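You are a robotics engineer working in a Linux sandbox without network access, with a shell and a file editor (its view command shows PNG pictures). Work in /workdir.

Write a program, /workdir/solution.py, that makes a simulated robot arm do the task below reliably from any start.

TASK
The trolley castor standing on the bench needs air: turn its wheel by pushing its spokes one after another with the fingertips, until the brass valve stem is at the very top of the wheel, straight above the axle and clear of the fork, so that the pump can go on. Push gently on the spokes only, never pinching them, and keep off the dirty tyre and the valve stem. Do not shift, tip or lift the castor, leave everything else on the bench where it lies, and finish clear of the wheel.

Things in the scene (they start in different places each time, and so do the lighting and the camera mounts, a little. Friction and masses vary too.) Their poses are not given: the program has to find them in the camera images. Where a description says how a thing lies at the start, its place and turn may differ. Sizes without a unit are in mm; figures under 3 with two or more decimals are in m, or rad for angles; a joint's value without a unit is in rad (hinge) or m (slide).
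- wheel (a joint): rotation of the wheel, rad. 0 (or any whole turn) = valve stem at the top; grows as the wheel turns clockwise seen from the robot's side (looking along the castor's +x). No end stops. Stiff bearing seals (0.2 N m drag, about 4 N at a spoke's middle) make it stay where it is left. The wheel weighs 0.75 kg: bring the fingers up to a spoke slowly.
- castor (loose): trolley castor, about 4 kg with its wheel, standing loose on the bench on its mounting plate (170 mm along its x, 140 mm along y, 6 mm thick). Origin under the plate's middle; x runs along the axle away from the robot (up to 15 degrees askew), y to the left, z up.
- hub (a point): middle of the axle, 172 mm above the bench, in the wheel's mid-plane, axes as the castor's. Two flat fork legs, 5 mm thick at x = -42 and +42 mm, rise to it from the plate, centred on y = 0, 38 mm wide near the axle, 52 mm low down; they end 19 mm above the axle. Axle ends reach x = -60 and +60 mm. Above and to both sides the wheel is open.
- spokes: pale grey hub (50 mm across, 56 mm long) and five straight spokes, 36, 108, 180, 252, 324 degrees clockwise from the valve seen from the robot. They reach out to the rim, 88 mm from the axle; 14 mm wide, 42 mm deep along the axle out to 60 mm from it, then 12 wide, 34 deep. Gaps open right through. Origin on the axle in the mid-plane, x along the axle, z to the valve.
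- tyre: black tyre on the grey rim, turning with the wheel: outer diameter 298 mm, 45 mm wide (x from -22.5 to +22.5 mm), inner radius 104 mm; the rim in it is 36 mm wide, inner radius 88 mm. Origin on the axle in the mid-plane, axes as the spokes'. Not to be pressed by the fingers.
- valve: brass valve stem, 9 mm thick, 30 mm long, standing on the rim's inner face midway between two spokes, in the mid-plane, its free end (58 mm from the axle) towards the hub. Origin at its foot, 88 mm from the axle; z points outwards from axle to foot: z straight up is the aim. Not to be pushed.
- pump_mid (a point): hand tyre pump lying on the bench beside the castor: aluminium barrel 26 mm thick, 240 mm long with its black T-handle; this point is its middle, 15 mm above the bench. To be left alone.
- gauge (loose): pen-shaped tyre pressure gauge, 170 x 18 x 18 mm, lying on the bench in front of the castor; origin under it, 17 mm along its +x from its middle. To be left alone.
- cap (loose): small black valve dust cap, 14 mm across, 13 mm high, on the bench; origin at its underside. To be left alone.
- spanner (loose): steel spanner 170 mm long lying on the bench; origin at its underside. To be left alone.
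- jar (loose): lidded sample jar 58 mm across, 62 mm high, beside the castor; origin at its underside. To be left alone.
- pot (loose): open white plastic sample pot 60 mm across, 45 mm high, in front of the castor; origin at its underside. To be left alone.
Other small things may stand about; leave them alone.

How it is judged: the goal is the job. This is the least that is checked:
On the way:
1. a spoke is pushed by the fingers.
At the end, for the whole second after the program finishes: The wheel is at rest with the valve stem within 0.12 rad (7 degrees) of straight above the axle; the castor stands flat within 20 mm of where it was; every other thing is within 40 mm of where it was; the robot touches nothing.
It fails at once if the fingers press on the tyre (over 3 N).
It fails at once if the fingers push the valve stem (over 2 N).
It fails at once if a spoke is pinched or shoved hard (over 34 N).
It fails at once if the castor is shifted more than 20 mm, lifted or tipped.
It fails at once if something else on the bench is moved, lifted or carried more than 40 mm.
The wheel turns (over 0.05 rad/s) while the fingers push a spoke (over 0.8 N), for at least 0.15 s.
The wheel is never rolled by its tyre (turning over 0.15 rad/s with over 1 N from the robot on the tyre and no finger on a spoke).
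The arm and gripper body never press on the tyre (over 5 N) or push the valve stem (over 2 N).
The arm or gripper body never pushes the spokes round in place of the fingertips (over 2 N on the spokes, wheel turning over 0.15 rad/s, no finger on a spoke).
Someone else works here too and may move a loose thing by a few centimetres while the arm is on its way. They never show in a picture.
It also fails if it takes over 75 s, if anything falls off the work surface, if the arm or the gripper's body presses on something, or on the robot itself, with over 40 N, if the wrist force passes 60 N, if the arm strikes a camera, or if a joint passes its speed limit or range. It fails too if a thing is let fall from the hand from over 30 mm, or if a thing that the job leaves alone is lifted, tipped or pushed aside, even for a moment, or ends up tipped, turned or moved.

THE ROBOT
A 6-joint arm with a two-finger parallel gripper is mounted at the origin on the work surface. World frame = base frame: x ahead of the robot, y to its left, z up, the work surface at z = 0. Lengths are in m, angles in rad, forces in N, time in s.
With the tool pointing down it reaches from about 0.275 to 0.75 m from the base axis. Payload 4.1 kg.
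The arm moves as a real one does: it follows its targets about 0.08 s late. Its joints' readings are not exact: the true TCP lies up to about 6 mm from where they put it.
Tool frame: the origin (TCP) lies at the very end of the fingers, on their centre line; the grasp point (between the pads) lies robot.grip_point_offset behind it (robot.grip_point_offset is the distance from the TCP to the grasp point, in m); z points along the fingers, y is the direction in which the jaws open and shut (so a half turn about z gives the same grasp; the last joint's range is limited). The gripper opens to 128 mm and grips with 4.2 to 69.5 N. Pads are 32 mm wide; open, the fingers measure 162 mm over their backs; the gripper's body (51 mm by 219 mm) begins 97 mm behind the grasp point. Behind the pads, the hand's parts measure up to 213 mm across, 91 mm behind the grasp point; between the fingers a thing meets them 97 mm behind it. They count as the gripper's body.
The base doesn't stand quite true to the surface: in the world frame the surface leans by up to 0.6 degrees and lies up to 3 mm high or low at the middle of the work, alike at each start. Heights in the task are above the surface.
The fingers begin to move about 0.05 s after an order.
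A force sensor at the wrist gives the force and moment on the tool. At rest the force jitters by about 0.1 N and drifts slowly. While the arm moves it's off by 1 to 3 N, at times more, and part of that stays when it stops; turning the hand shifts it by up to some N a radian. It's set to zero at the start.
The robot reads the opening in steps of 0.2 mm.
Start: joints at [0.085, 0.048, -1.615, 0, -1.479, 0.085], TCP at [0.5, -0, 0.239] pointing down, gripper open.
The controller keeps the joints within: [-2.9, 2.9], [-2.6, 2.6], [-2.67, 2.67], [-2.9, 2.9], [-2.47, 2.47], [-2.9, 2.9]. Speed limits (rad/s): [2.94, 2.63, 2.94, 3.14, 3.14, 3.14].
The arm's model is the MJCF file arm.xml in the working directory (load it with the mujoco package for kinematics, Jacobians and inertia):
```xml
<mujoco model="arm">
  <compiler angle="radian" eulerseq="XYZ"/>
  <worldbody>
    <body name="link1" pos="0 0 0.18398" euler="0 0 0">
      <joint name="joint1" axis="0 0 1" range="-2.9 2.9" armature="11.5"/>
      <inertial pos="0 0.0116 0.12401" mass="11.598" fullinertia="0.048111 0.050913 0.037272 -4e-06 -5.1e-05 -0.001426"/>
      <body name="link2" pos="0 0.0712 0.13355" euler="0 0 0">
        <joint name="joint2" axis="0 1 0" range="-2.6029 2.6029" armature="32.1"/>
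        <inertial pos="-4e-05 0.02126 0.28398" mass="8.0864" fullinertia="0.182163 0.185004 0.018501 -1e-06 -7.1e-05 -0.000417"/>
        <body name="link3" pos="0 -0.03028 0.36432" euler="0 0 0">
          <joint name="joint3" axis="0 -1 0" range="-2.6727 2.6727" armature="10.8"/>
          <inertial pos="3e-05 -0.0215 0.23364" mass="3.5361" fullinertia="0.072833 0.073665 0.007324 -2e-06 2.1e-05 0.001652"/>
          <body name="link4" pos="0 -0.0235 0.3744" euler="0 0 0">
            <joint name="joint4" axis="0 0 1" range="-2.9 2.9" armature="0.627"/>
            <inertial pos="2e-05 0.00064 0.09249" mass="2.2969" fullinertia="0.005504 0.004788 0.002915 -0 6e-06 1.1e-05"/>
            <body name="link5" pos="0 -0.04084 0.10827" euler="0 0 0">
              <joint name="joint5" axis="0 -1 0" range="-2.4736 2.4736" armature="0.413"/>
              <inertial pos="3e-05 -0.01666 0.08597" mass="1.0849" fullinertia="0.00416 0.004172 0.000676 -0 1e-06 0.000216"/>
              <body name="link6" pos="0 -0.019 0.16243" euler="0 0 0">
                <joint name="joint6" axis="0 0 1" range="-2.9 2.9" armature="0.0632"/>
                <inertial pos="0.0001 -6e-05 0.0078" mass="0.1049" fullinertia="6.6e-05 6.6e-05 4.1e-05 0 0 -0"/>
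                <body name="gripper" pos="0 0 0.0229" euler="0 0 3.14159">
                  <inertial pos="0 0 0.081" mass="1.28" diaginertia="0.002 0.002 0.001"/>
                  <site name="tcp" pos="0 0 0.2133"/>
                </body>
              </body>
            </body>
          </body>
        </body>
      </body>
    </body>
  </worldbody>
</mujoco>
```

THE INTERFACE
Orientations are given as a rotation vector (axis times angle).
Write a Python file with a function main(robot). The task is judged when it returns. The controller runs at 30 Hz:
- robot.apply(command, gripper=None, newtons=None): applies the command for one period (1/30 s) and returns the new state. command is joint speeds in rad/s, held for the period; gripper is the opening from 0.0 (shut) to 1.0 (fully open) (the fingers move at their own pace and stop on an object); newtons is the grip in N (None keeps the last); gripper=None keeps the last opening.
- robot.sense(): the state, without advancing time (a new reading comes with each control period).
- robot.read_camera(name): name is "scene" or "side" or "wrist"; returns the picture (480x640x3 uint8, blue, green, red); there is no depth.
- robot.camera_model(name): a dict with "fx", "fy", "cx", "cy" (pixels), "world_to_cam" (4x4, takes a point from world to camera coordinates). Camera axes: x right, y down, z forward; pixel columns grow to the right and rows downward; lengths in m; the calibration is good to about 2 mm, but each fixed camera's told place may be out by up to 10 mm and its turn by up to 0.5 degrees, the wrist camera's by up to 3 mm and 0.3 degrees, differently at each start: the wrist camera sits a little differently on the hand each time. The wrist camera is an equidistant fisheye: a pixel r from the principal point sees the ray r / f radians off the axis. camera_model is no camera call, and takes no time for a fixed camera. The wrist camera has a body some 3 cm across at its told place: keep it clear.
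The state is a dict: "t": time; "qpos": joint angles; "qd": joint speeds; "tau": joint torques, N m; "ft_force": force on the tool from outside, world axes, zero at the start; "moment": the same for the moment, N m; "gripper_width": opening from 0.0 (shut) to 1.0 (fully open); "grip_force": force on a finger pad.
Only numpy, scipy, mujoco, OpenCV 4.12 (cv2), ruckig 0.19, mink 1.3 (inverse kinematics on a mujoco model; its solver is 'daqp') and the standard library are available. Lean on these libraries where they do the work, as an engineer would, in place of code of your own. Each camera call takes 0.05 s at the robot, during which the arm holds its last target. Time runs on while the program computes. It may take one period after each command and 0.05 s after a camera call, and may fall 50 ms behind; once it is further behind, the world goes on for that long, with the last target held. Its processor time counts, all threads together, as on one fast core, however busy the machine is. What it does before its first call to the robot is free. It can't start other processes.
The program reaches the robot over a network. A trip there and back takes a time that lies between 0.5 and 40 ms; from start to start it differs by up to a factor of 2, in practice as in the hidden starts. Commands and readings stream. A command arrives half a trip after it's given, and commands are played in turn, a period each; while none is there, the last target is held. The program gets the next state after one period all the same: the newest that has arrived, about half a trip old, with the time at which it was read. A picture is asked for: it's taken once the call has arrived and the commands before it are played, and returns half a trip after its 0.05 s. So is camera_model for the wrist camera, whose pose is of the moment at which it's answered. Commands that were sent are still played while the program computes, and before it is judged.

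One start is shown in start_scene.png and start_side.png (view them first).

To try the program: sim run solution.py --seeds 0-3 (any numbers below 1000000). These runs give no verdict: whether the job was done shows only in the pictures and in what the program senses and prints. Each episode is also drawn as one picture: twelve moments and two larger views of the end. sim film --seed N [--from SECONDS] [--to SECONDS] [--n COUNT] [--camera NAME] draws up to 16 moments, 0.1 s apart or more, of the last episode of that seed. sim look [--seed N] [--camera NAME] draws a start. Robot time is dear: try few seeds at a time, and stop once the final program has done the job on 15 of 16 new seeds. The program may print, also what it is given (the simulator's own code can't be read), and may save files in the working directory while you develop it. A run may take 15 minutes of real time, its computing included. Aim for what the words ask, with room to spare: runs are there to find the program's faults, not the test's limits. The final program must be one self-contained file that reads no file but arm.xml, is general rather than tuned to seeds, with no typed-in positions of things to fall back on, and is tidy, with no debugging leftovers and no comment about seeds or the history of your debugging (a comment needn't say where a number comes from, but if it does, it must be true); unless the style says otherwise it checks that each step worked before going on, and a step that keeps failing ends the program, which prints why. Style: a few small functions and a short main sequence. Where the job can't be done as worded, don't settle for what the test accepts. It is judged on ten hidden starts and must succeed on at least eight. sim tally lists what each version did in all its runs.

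View /workdir/start_scene.png

View /workdir/start_side.png

```bash
cd /workdir; ls -la; cat arm.xml; sim --help; nproc
```

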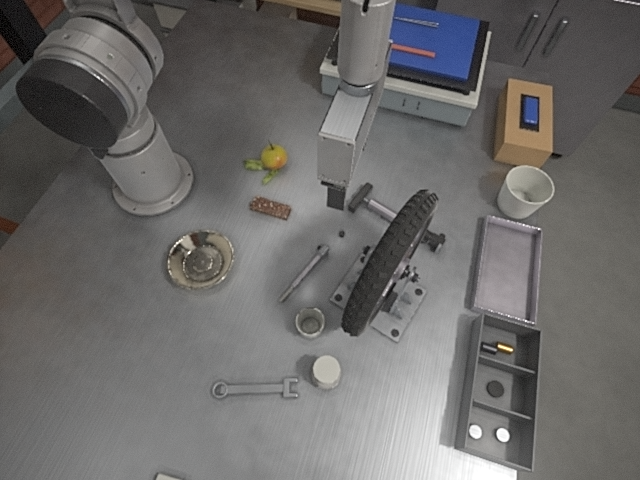

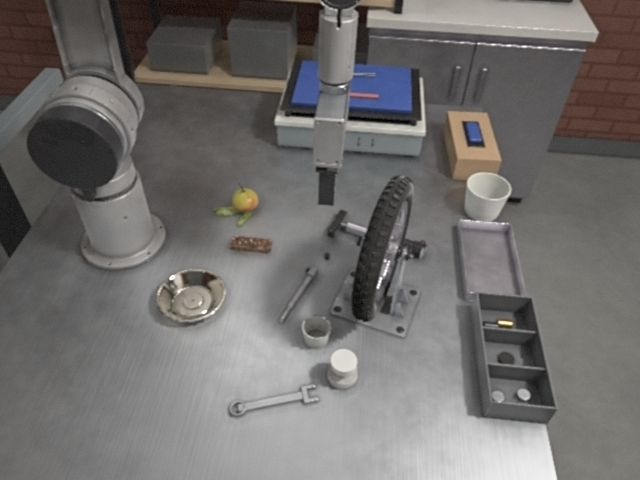

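```text
total 808
drwxr-xr-x  3 agent agent   4096 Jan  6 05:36 .
drwxr-xr-x 23 root  root    4096 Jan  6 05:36 ..
-rw-r--r--  1 agent agent   2093 Jan  1  1970 arm.xml
drwxr-xr-x  2 agent agent   4096 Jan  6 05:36 pics
-rw-r--r--  1 agent agent 426544 Jan  1  1970 start_scene.png
-rw-r--r--  1 agent agent 378723 Jan  1  1970 start_side.png
<mujoco model="arm">
  <compiler angle="radian" eulerseq="XYZ"/>
  <worldbody>
    <body name="link1" pos="0 0 0.18398" euler="0 0 0">
      <joint name="joint1" axis="0 0 1" range="-2.9 2.9" armature="11.5"/>
      <inertial pos="0 0.0116 0.12401" mass="11.598" fullinertia="0.048111 0.050913 0.037272 -4e-06 -5.1e-05 -0.001426"/>
      <body name="link2" pos="0 0.0712 0.13355" euler="0 0 0">
        <joint name="joint2" axis="0 1 0" range="-2.6029 2.6029" armature="32.1"/>
        <inertial pos="-4e-05 0.02126 0.28398" mass="8.0864" fullinertia="0.182163 0.185004 0.018501 -1e-06 -7.1e-05 -0.000417"/>
        <body name="link3" pos="0 -0.03028 0.36432" euler="0 0 0">
          <joint name="joint3" axis="0 -1 0" range="-2.6727 2.6727" armature="10.8"/>
          <inertial pos="3e-05 -0.0215 0.23364" mass="3.5361" fullinertia="0.072833 0.073665 0.007324 -2e-06 2.1e-05 0.001652"/>
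          <body name="link4" pos="0 -0.0235 0.3744" euler="0 0 0">
            <joint name="joint4" axis="0 0 1" range="-2.9 2.9" armature="0.627"/>
            <inertial pos="2e-05 0.00064 0.09249" mass="2.2969" fullinertia="0.005504 0.004788 0.002915 -0 6e-06 1.1e-05"/>
            <body name="link5" pos="0 -0.04084 0.10827" euler="0 0 0">
              <joint name="joint5" axis="0 -1 0" range="-2.4736 2.4736" armature="0.413"/>
              <inertial pos="3e-05 -0.01666 0.08597" mass="1.0849" fullinertia="0.00416 0.004172 0.000676 -0 1e-06 0.000216"/>
              <body name="link6" pos="0 -0.019 0.16243" euler="0 0 0">
                <joint name="joint6" axis="0 0 1" range="-2.9 2.9" armature="0.0632"/>
                <inertial pos="0.0001 -6e-05 0.0078" mass="0.1049" fullinertia="6.6e-05 6.6e-05 4.1e-05 0 0 -0"/>
                <body name="gripper" pos="0 0 0.0229" euler="0 0 3.14159">
                  <inertial pos="0 0 0.081" mass="1.28" diaginertia="0.002 0.002 0.001"/>
                  <site name="tcp" pos="0 0 0.2133"/>
                </body>
              </body>
            </body>
          </body>
        </body>
      </body>
    </body>
  </worldbody>
</mujoco>usage: sim [-h] {run,look,film,tally} ...

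positional arguments:
  {run,look,film,tally}

options:
  -h, --help            show this help message and exit
4
```

```bash
cd /workdir; for c in run look film tally; do sim $c --help; done; ls pics; sim look --seed 0 --camera wrist; for s in 1 2 3 4 5 6; do sim look --seed $s; done; ls pics
```

```text
usage: sim run [-h] [--seeds SEEDS] [--film] program

positional arguments:
  program

options:
  -h, --help     show this help message and exit
  --seeds SEEDS
  --film
usage: sim look [-h] [--seed SEED] [--camera CAMERA]

options:
  -h, --help       show this help message and exit
  --seed SEED
  --camera CAMERA
usage: sim film [-h] [--seed SEED] [--from START] [--to STOP] [--n N]
                [--camera CAMERA]

options:
  -h, --help       show this help message and exit
  --seed SEED
  --from START
  --to STOP
  --n N
  --camera CAMERA
usage: sim tally [-h] [program]

positional arguments:
  program

options:
  -h, --help  show this help message and exit
picture: /workdir/pics/look_1.png
picture: /workdir/pics/look_2.png
picture: /workdir/pics/look_3.png
picture: /workdir/pics/look_4.png
picture: /workdir/pics/look_5.png
picture: /workdir/pics/look_6.png
picture: /workdir/pics/look_7.png
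look_1.png
look_2.png
look_3.png
look_4.png
look_5.png
look_6.png
look_7.png
```

```bash
cd /workdir; python3 -c "
import cv2,numpy as np
ims=[cv2.imread(f'pics/look_{i}.png') for i in range(2,8)]
print([i.shape for i in ims])
cv2.imwrite('m.png',np.vstack([np.hstack(ims[:3]),np.hstack(ims[3:])]))"
```

View /workdir/pics/look_1.png

View /workdir/m.png

```text
[(480, 640, 3), (480, 640, 3), (480, 640, 3), (480, 640, 3), (480, 640, 3), (480, 640, 3)]
```

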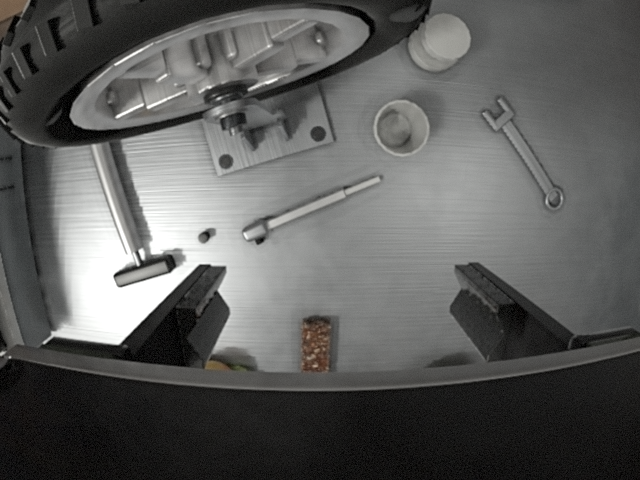

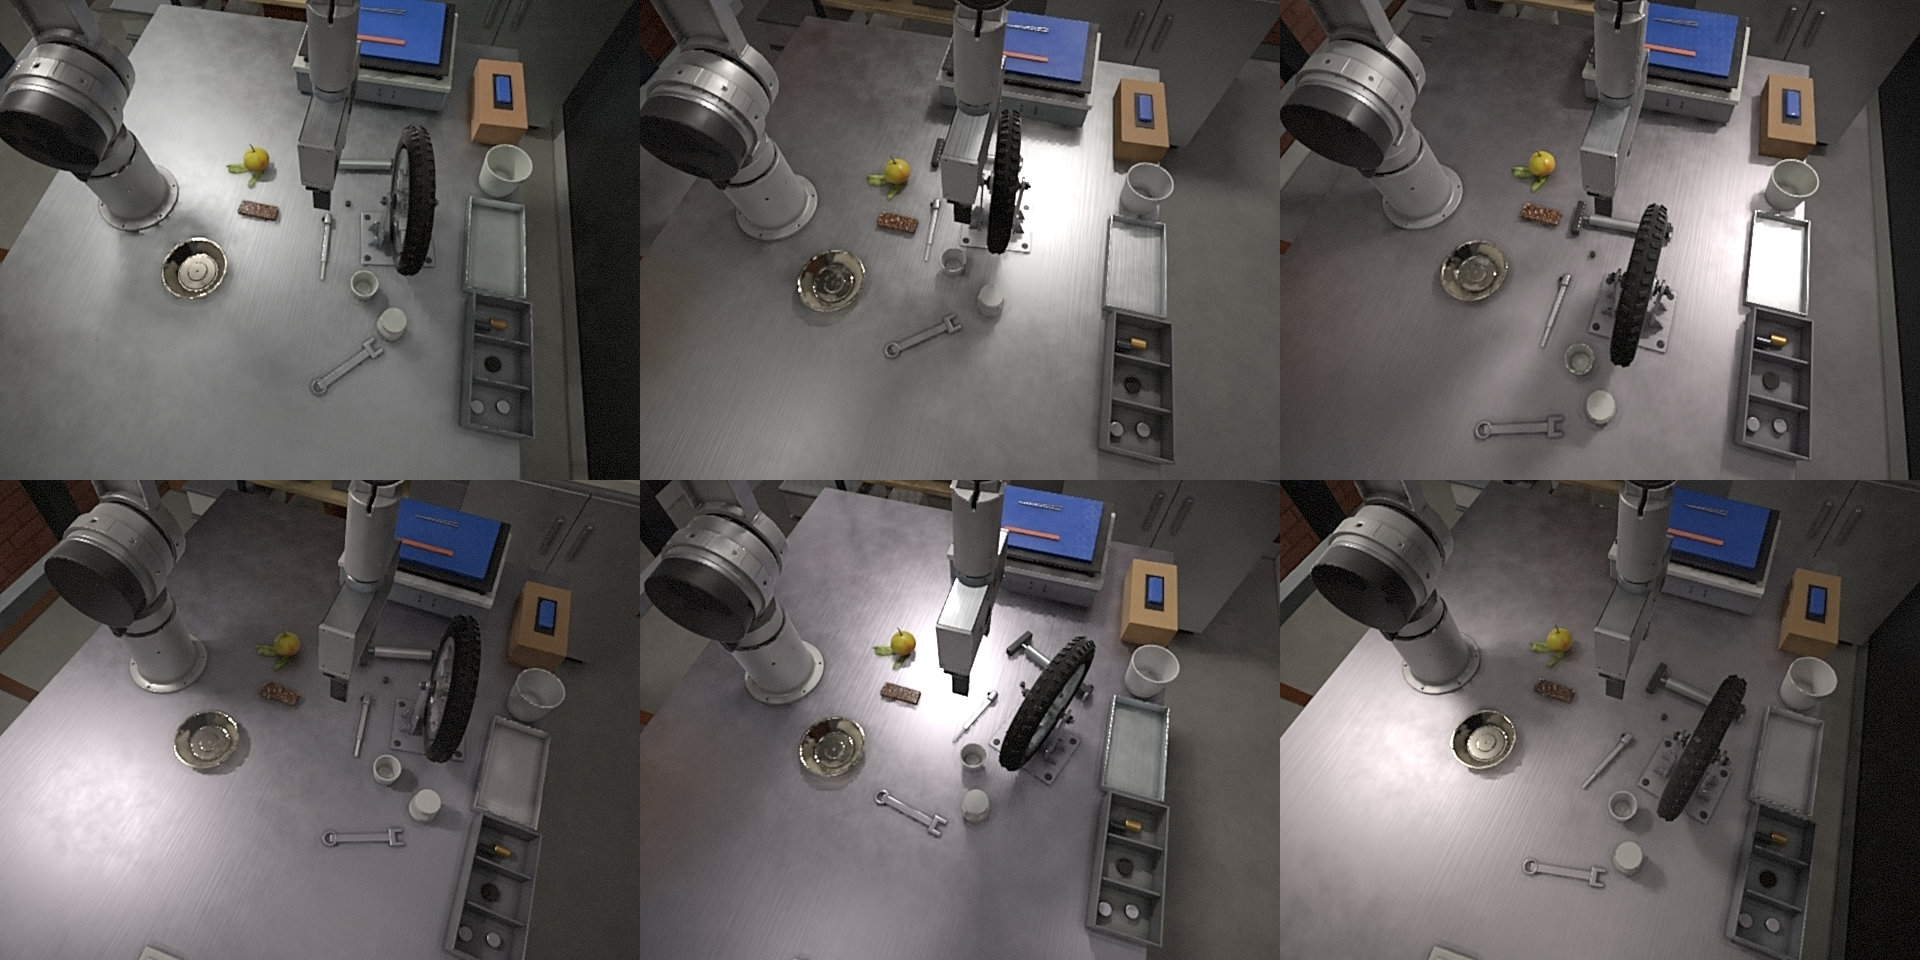

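```bash
cd /workdir; mkdir -p dev data; cat > dev/p0.py <<'E'
import numpy as np, mujoco
np.set_printoptions(precision=4,suppress=True)
def main(robot):
    s=robot.sense(); print(s, robot.grip_point_offset, [a for a in dir(robot) if a[0]!='_'])
    m=mujoco.MjModel.from_xml_path('arm.xml'); d=mujoco.MjData(m); d.qpos[:]=s['qpos']; mujoco.mj_kinematics(m,d)
    T=np.eye(4);T[:3,:3]=d.site_xmat[0].reshape(3,3);T[:3,3]=d.site_xpos[0];print(T)
    for c in ['scene','side','wrist']:
        cm=robot.camera_model(c);print(c,cm); print(np.linalg.inv(cm['world_to_cam']))
    print(np.linalg.inv(T)@np.linalg.inv(cm['world_to_cam']))
E
sim run dev/p0.py --seeds 0
```

```text
seed 0: ran (1.3 s)
  peaks (forces smoothed over 0.04 s; joint_speed as a share of its limit): {'wrist_N': 0.01, 'joint_speed': 0.0}
  printed:
    {'t': 0.0, 'qpos': array([ 0.0849,  0.0486, -1.6145,  0.0001, -1.4789,  0.0849]), 'qd': array([ 0.0013, -0.0007, -0.0025, -0.0011, -0.002 , -0.0001]), 'tau': array([  0.2193, -32.8107,  32.086 ,  -1.4116,  -0.0195,   0.0129]), 'ft_force': array([0., 0., 0.]), 'moment': array([-0.    , -0.0007,  0.0004]), 'grip_force': 0.0, 'gripper_width': 1.0000077821011673} 0.0115 ['IKError', 'apply', 'camera_model', 'grip_point_offset', 'read_camera', 'sense']
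    [[ 1.      0.     -0.0004  0.4999]
     [ 0.     -1.      0.0001 -0.    ]
     [-0.0004 -0.0001 -1.      0.2383]
     [ 0.      0.      0.      1.    ]]
    scene {'fx': 403.94299243672754, 'fy': 403.94299243672754, 'cx': 324.85098864127735, 'cy': 237.980682198239, 'world_to_cam': array([[ 0.954 ,  0.2998,  0.0011, -0.4376],
           [ 0.2637, -0.837 , -0.4794, -0.1287],
           [-0.1428,  0.4577, -0.8776,  1.0694],
           [ 0.    ,  0.    ,  0.    ,  1.    ]])}
    [[ 0.954   0.2637 -0.1428  0.6041]
     [ 0.2998 -0.837   0.4577 -0.466 ]
     [ 0.0011 -0.4794 -0.8776  0.8773]
     [ 0.      0.      0.      1.    ]]
    side {'fx': 536.0732581449623, 'fy': 536.0732581449623, 'cx': 318.95508475194805, 'cy': 242.64281856749784, 'world_to_cam': array([[ 0.9992,  0.0386, -0.0115, -0.4845],
           [ 0.0196, -0.7154, -0.6984,  0.0267],
           [-0.0352,  0.6976, -0.7156,  1.3066],
           [ 0.    ,  0.    ,  0.    ,  1.    ]])}
    [[ 0.9992  0.0196 -0.0352  0.5296]
     [ 0.0386 -0.7154  0.6976 -0.8737]
     [-0.0115 -0.6984 -0.7156  0.9481]
     [ 0.      0.      0.      1.    ]]
    wrist {'fx': 371.64829954431775, 'fy': 371.64829954431775, 'cx': 317.3557821436516, 'cy': 239.10422343849322, 'world_to_cam': array([[-0.0005, -1.    ,  0.0006,  0.0125],
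           [-0.9693,  0.0006,  0.2461,  0.4521],
           [-0.2461, -0.0005, -0.9693,  0.5603],
           [ 0.    ,  0.    ,  0.    ,  1.    ]])}
    [[-0.0005 -0.9693 -0.2461  0.5761]
     [-1.      0.0006 -0.0005  0.0125]
     [ 0.0006  0.2461 -0.9693  0.4318]
     [ 0.      0.      0.      1.    ]]
    [[-0.0005 -0.9694 -0.2457  0.076 ]
     [ 1.     -0.0007  0.0005 -0.0125]
     [-0.0007 -0.2457  0.9694 -0.1935]
     [ 0.      0.      0.      1.    ]]
1 run
```

```bash
cd /workdir; cat > dev/kin.py <<'E'
import numpy as np, mujoco
from scipy.spatial.transform import Rotation as Rot
np.set_printoptions(precision=3,suppress=True)
m=mujoco.MjModel.from_xml_path('arm.xml'); d=mujoco.MjData(m)
def fk(q):
    d.qpos[:]=q; mujoco.mj_kinematics(m,d); mujoco.mj_comPos(m,d)
    return d.site_xpos[0].copy(), d.site_xmat[0].reshape(3,3).copy()
def ik(p,R,q):
    q=np.array(q,float)
    for _ in range(100):
        pp,RR=fk(q); e=np.r_[p-pp,Rot.from_matrix(R@RR.T).as_rotvec()]
        if np.linalg.norm(e)<1e-6: break
        J=np.zeros((6,6)); mujoco.mj_jacSite(m,d,J[:3],J[3:],0)
        dq=J.T@np.linalg.solve(J@J.T+1e-4*np.eye(6),e); q+=dq*min(1,.2/np.abs(dq).max())
    return q
def toolR(pitch,yaw): # pitch below horizontal
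    return Rot.from_euler('z',yaw).as_matrix()@Rot.from_euler('y',-(np.pi/2-pitch)).as_matrix()@np.diag([1.,-1,-1])
Q0=[0.085, 0.048, -1.615, 0, -1.479, 0.085]
if __name__=='__main__':
  for pitch in (25,30,35,40,45,55):
    print('pitch',pitch)
    for p,yaw in (((.38,0,.27),0),((.42,0,.32),0),((.48,0,.2),0),((.55,0,.17),0),((.55,.13,.17),-15),((.55,-.13,.17),15),((.55,.13,.17),15),((.62,0,.23),15),((.7,0,.23),0)):
        print(p,yaw,ik(np.array(p),toolR(np.radians(pitch),np.radians(yaw)),Q0))
E
python3 dev/kin.py
```

```text
pitch 25
(0.38, 0, 0.27) 0 [ 1.055 -2.97  -3.22  -0.972 -1.874  0.227]
(0.42, 0, 0.32) 0 [ 0.584 -1.86  -2.895 -0.588 -1.121  0.554]
(0.48, 0, 0.2) 0 [ 0.305 -1.663 -3.115 -0.481 -0.629  0.531]
(0.55, 0, 0.17) 0 [-0.041 -0.913 -2.99  -1.32   0.043  1.302]
(0.55, 0.13, 0.17) -15 [ 0.752 -0.132 -2.6   -1.714 -0.89   2.392]
(0.55, -0.13, 0.17) 15 [-0.872 -0.129 -2.353  1.447 -0.974 -2.087]
(0.55, 0.13, 0.17) 15 [ 0.354 -0.524 -2.692  0.486  0.18  -0.441]
(0.62, 0, 0.23) 15 [-0.368 -0.345 -2.362  1.449 -0.568 -1.726]
(0.7, 0, 0.23) 0 [ 0.087 -0.161 -2.268  0.676  0.126 -0.635]
pitch 30
(0.38, 0, 0.27) 0 [ 0.886 -2.204 -2.997 -0.736 -1.531  0.585]
(0.42, 0, 0.32) 0 [ 0.493 -1.626 -2.778 -0.491 -1.054  0.52 ]
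(0.48, 0, 0.2) 0 [ 0.268 -1.326 -2.967 -0.48  -0.519  0.561]
(0.55, 0, 0.17) 0 [-0.006 -0.744 -2.867 -1.253  0.011  1.251]
(0.55, 0.13, 0.17) -15 [ 0.738 -0.195 -2.569 -1.556 -0.817  2.211]
(0.55, -0.13, 0.17) 15 [-0.799 -0.192 -2.324  1.314 -0.897 -1.902]
(0.55, 0.13, 0.17) 15 [ 0.198 -0.637 -2.802 -1.01   0.086  0.976]
(0.62, 0, 0.23) 15 [-0.282 -0.36  -2.308  1.167 -0.509 -1.41 ]
(0.7, 0, 0.23) 0 [ 0.032 -0.131 -2.205  0.739  0.008 -0.724]
pitch 35
(0.38, 0, 0.27) 0 [ 0.676 -1.859 -2.866 -0.555 -1.335  0.575]
(0.42, 0, 0.32) 0 [ 0.416 -1.442 -2.669 -0.396 -1.033  0.459]
(0.48, 0, 0.2) 0 [ 0.248 -1.154 -2.849 -0.403 -0.537  0.495]
(0.55, 0, 0.17) 0 [ 0.087 -0.621 -2.749 -0.909 -0.09   0.957]
(0.55, 0.13, 0.17) -15 [ 0.722 -0.234 -2.522 -1.377 -0.768  2.017]
(0.55, -0.13, 0.17) 15 [-0.721 -0.232 -2.287  1.161 -0.837 -1.706]
(0.55, 0.13, 0.17) 15 [ 0.295 -0.544 -2.698 -0.79  -0.038  0.808]
(0.62, 0, 0.23) 15 [-0.205 -0.353 -2.255  0.881 -0.499 -1.098]
(0.7, 0, 0.23) 0 [ 0.069 -0.165 -2.289 -0.765 -0.082  0.802]
pitch 40
(0.38, 0, 0.27) 0 [ 0.523 -1.61  -2.752 -0.418 -1.228  0.503]
(0.42, 0, 0.32) 0 [ 0.352 -1.285 -2.565 -0.311 -1.042  0.393]
(0.48, 0, 0.2) 0 [ 0.228 -1.018 -2.737 -0.318 -0.587  0.415]
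(0.55, 0, 0.17) 0 [ 0.148 -0.581 -2.624 -0.461 -0.257  0.544]
(0.55, 0.13, 0.17) -15 [ 0.702 -0.25  -2.462 -1.188 -0.745  1.815]
(0.55, -0.13, 0.17) 15 [-0.641 -0.249 -2.244  0.995 -0.799 -1.504]
(0.55, 0.13, 0.17) 15 [ 0.35  -0.512 -2.567 -0.307 -0.226  0.357]
(0.62, 0, 0.23) 15 [-0.147 -0.329 -2.198  0.642 -0.534 -0.843]
(0.7, 0, 0.23) 0 [ 0.101 -0.139 -2.155 -0.298 -0.266  0.353]
pitch 45
(0.38, 0, 0.27) 0 [ 0.415 -1.412 -2.646 -0.313 -1.184  0.423]
(0.42, 0, 0.32) 0 [ 0.299 -1.146 -2.465 -0.24  -1.072  0.331]
(0.48, 0, 0.2) 0 [ 0.207 -0.898 -2.629 -0.242 -0.65   0.341]
(0.55, 0, 0.17) 0 [ 0.15  -0.525 -2.515 -0.284 -0.387  0.37 ]
(0.55, 0.13, 0.17) -15 [ 0.675 -0.248 -2.391 -0.997 -0.745  1.615]
(0.55, -0.13, 0.17) 15 [-0.564 -0.247 -2.196  0.825 -0.786 -1.306]
(0.55, 0.13, 0.17) 15 [ 0.349 -0.463 -2.463 -0.175 -0.363  0.226]
(0.62, 0, 0.23) 15 [-0.105 -0.291 -2.132  0.465 -0.601 -0.658]
(0.7, 0, 0.23) 0 [ 0.099 -0.1   -2.048 -0.175 -0.416  0.23 ]
pitch 55
(0.38, 0, 0.27) 0 [ 0.278 -1.096 -2.453 -0.17  -1.197  0.292]
(0.42, 0, 0.32) 0 [ 0.221 -0.899 -2.273 -0.137 -1.171  0.235]
(0.48, 0, 0.2) 0 [ 0.167 -0.68  -2.422 -0.134 -0.8    0.231]
(0.55, 0, 0.17) 0 [ 0.131 -0.387 -2.308 -0.13  -0.618  0.213]
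(0.55, 0.13, 0.17) -15 [ 0.601 -0.198 -2.22  -0.649 -0.805  1.248]
(0.55, -0.13, 0.17) 15 [-0.431 -0.197 -2.084  0.519 -0.831 -0.964]
(0.55, 0.13, 0.17) 15 [ 0.338 -0.334 -2.264 -0.077 -0.604  0.125]
(0.62, 0, 0.23) 15 [-0.047 -0.184 -1.973  0.25  -0.78  -0.435]
(0.7, 0, 0.23) 0 [ 0.09   0.009 -1.834 -0.081 -0.691  0.136]
```

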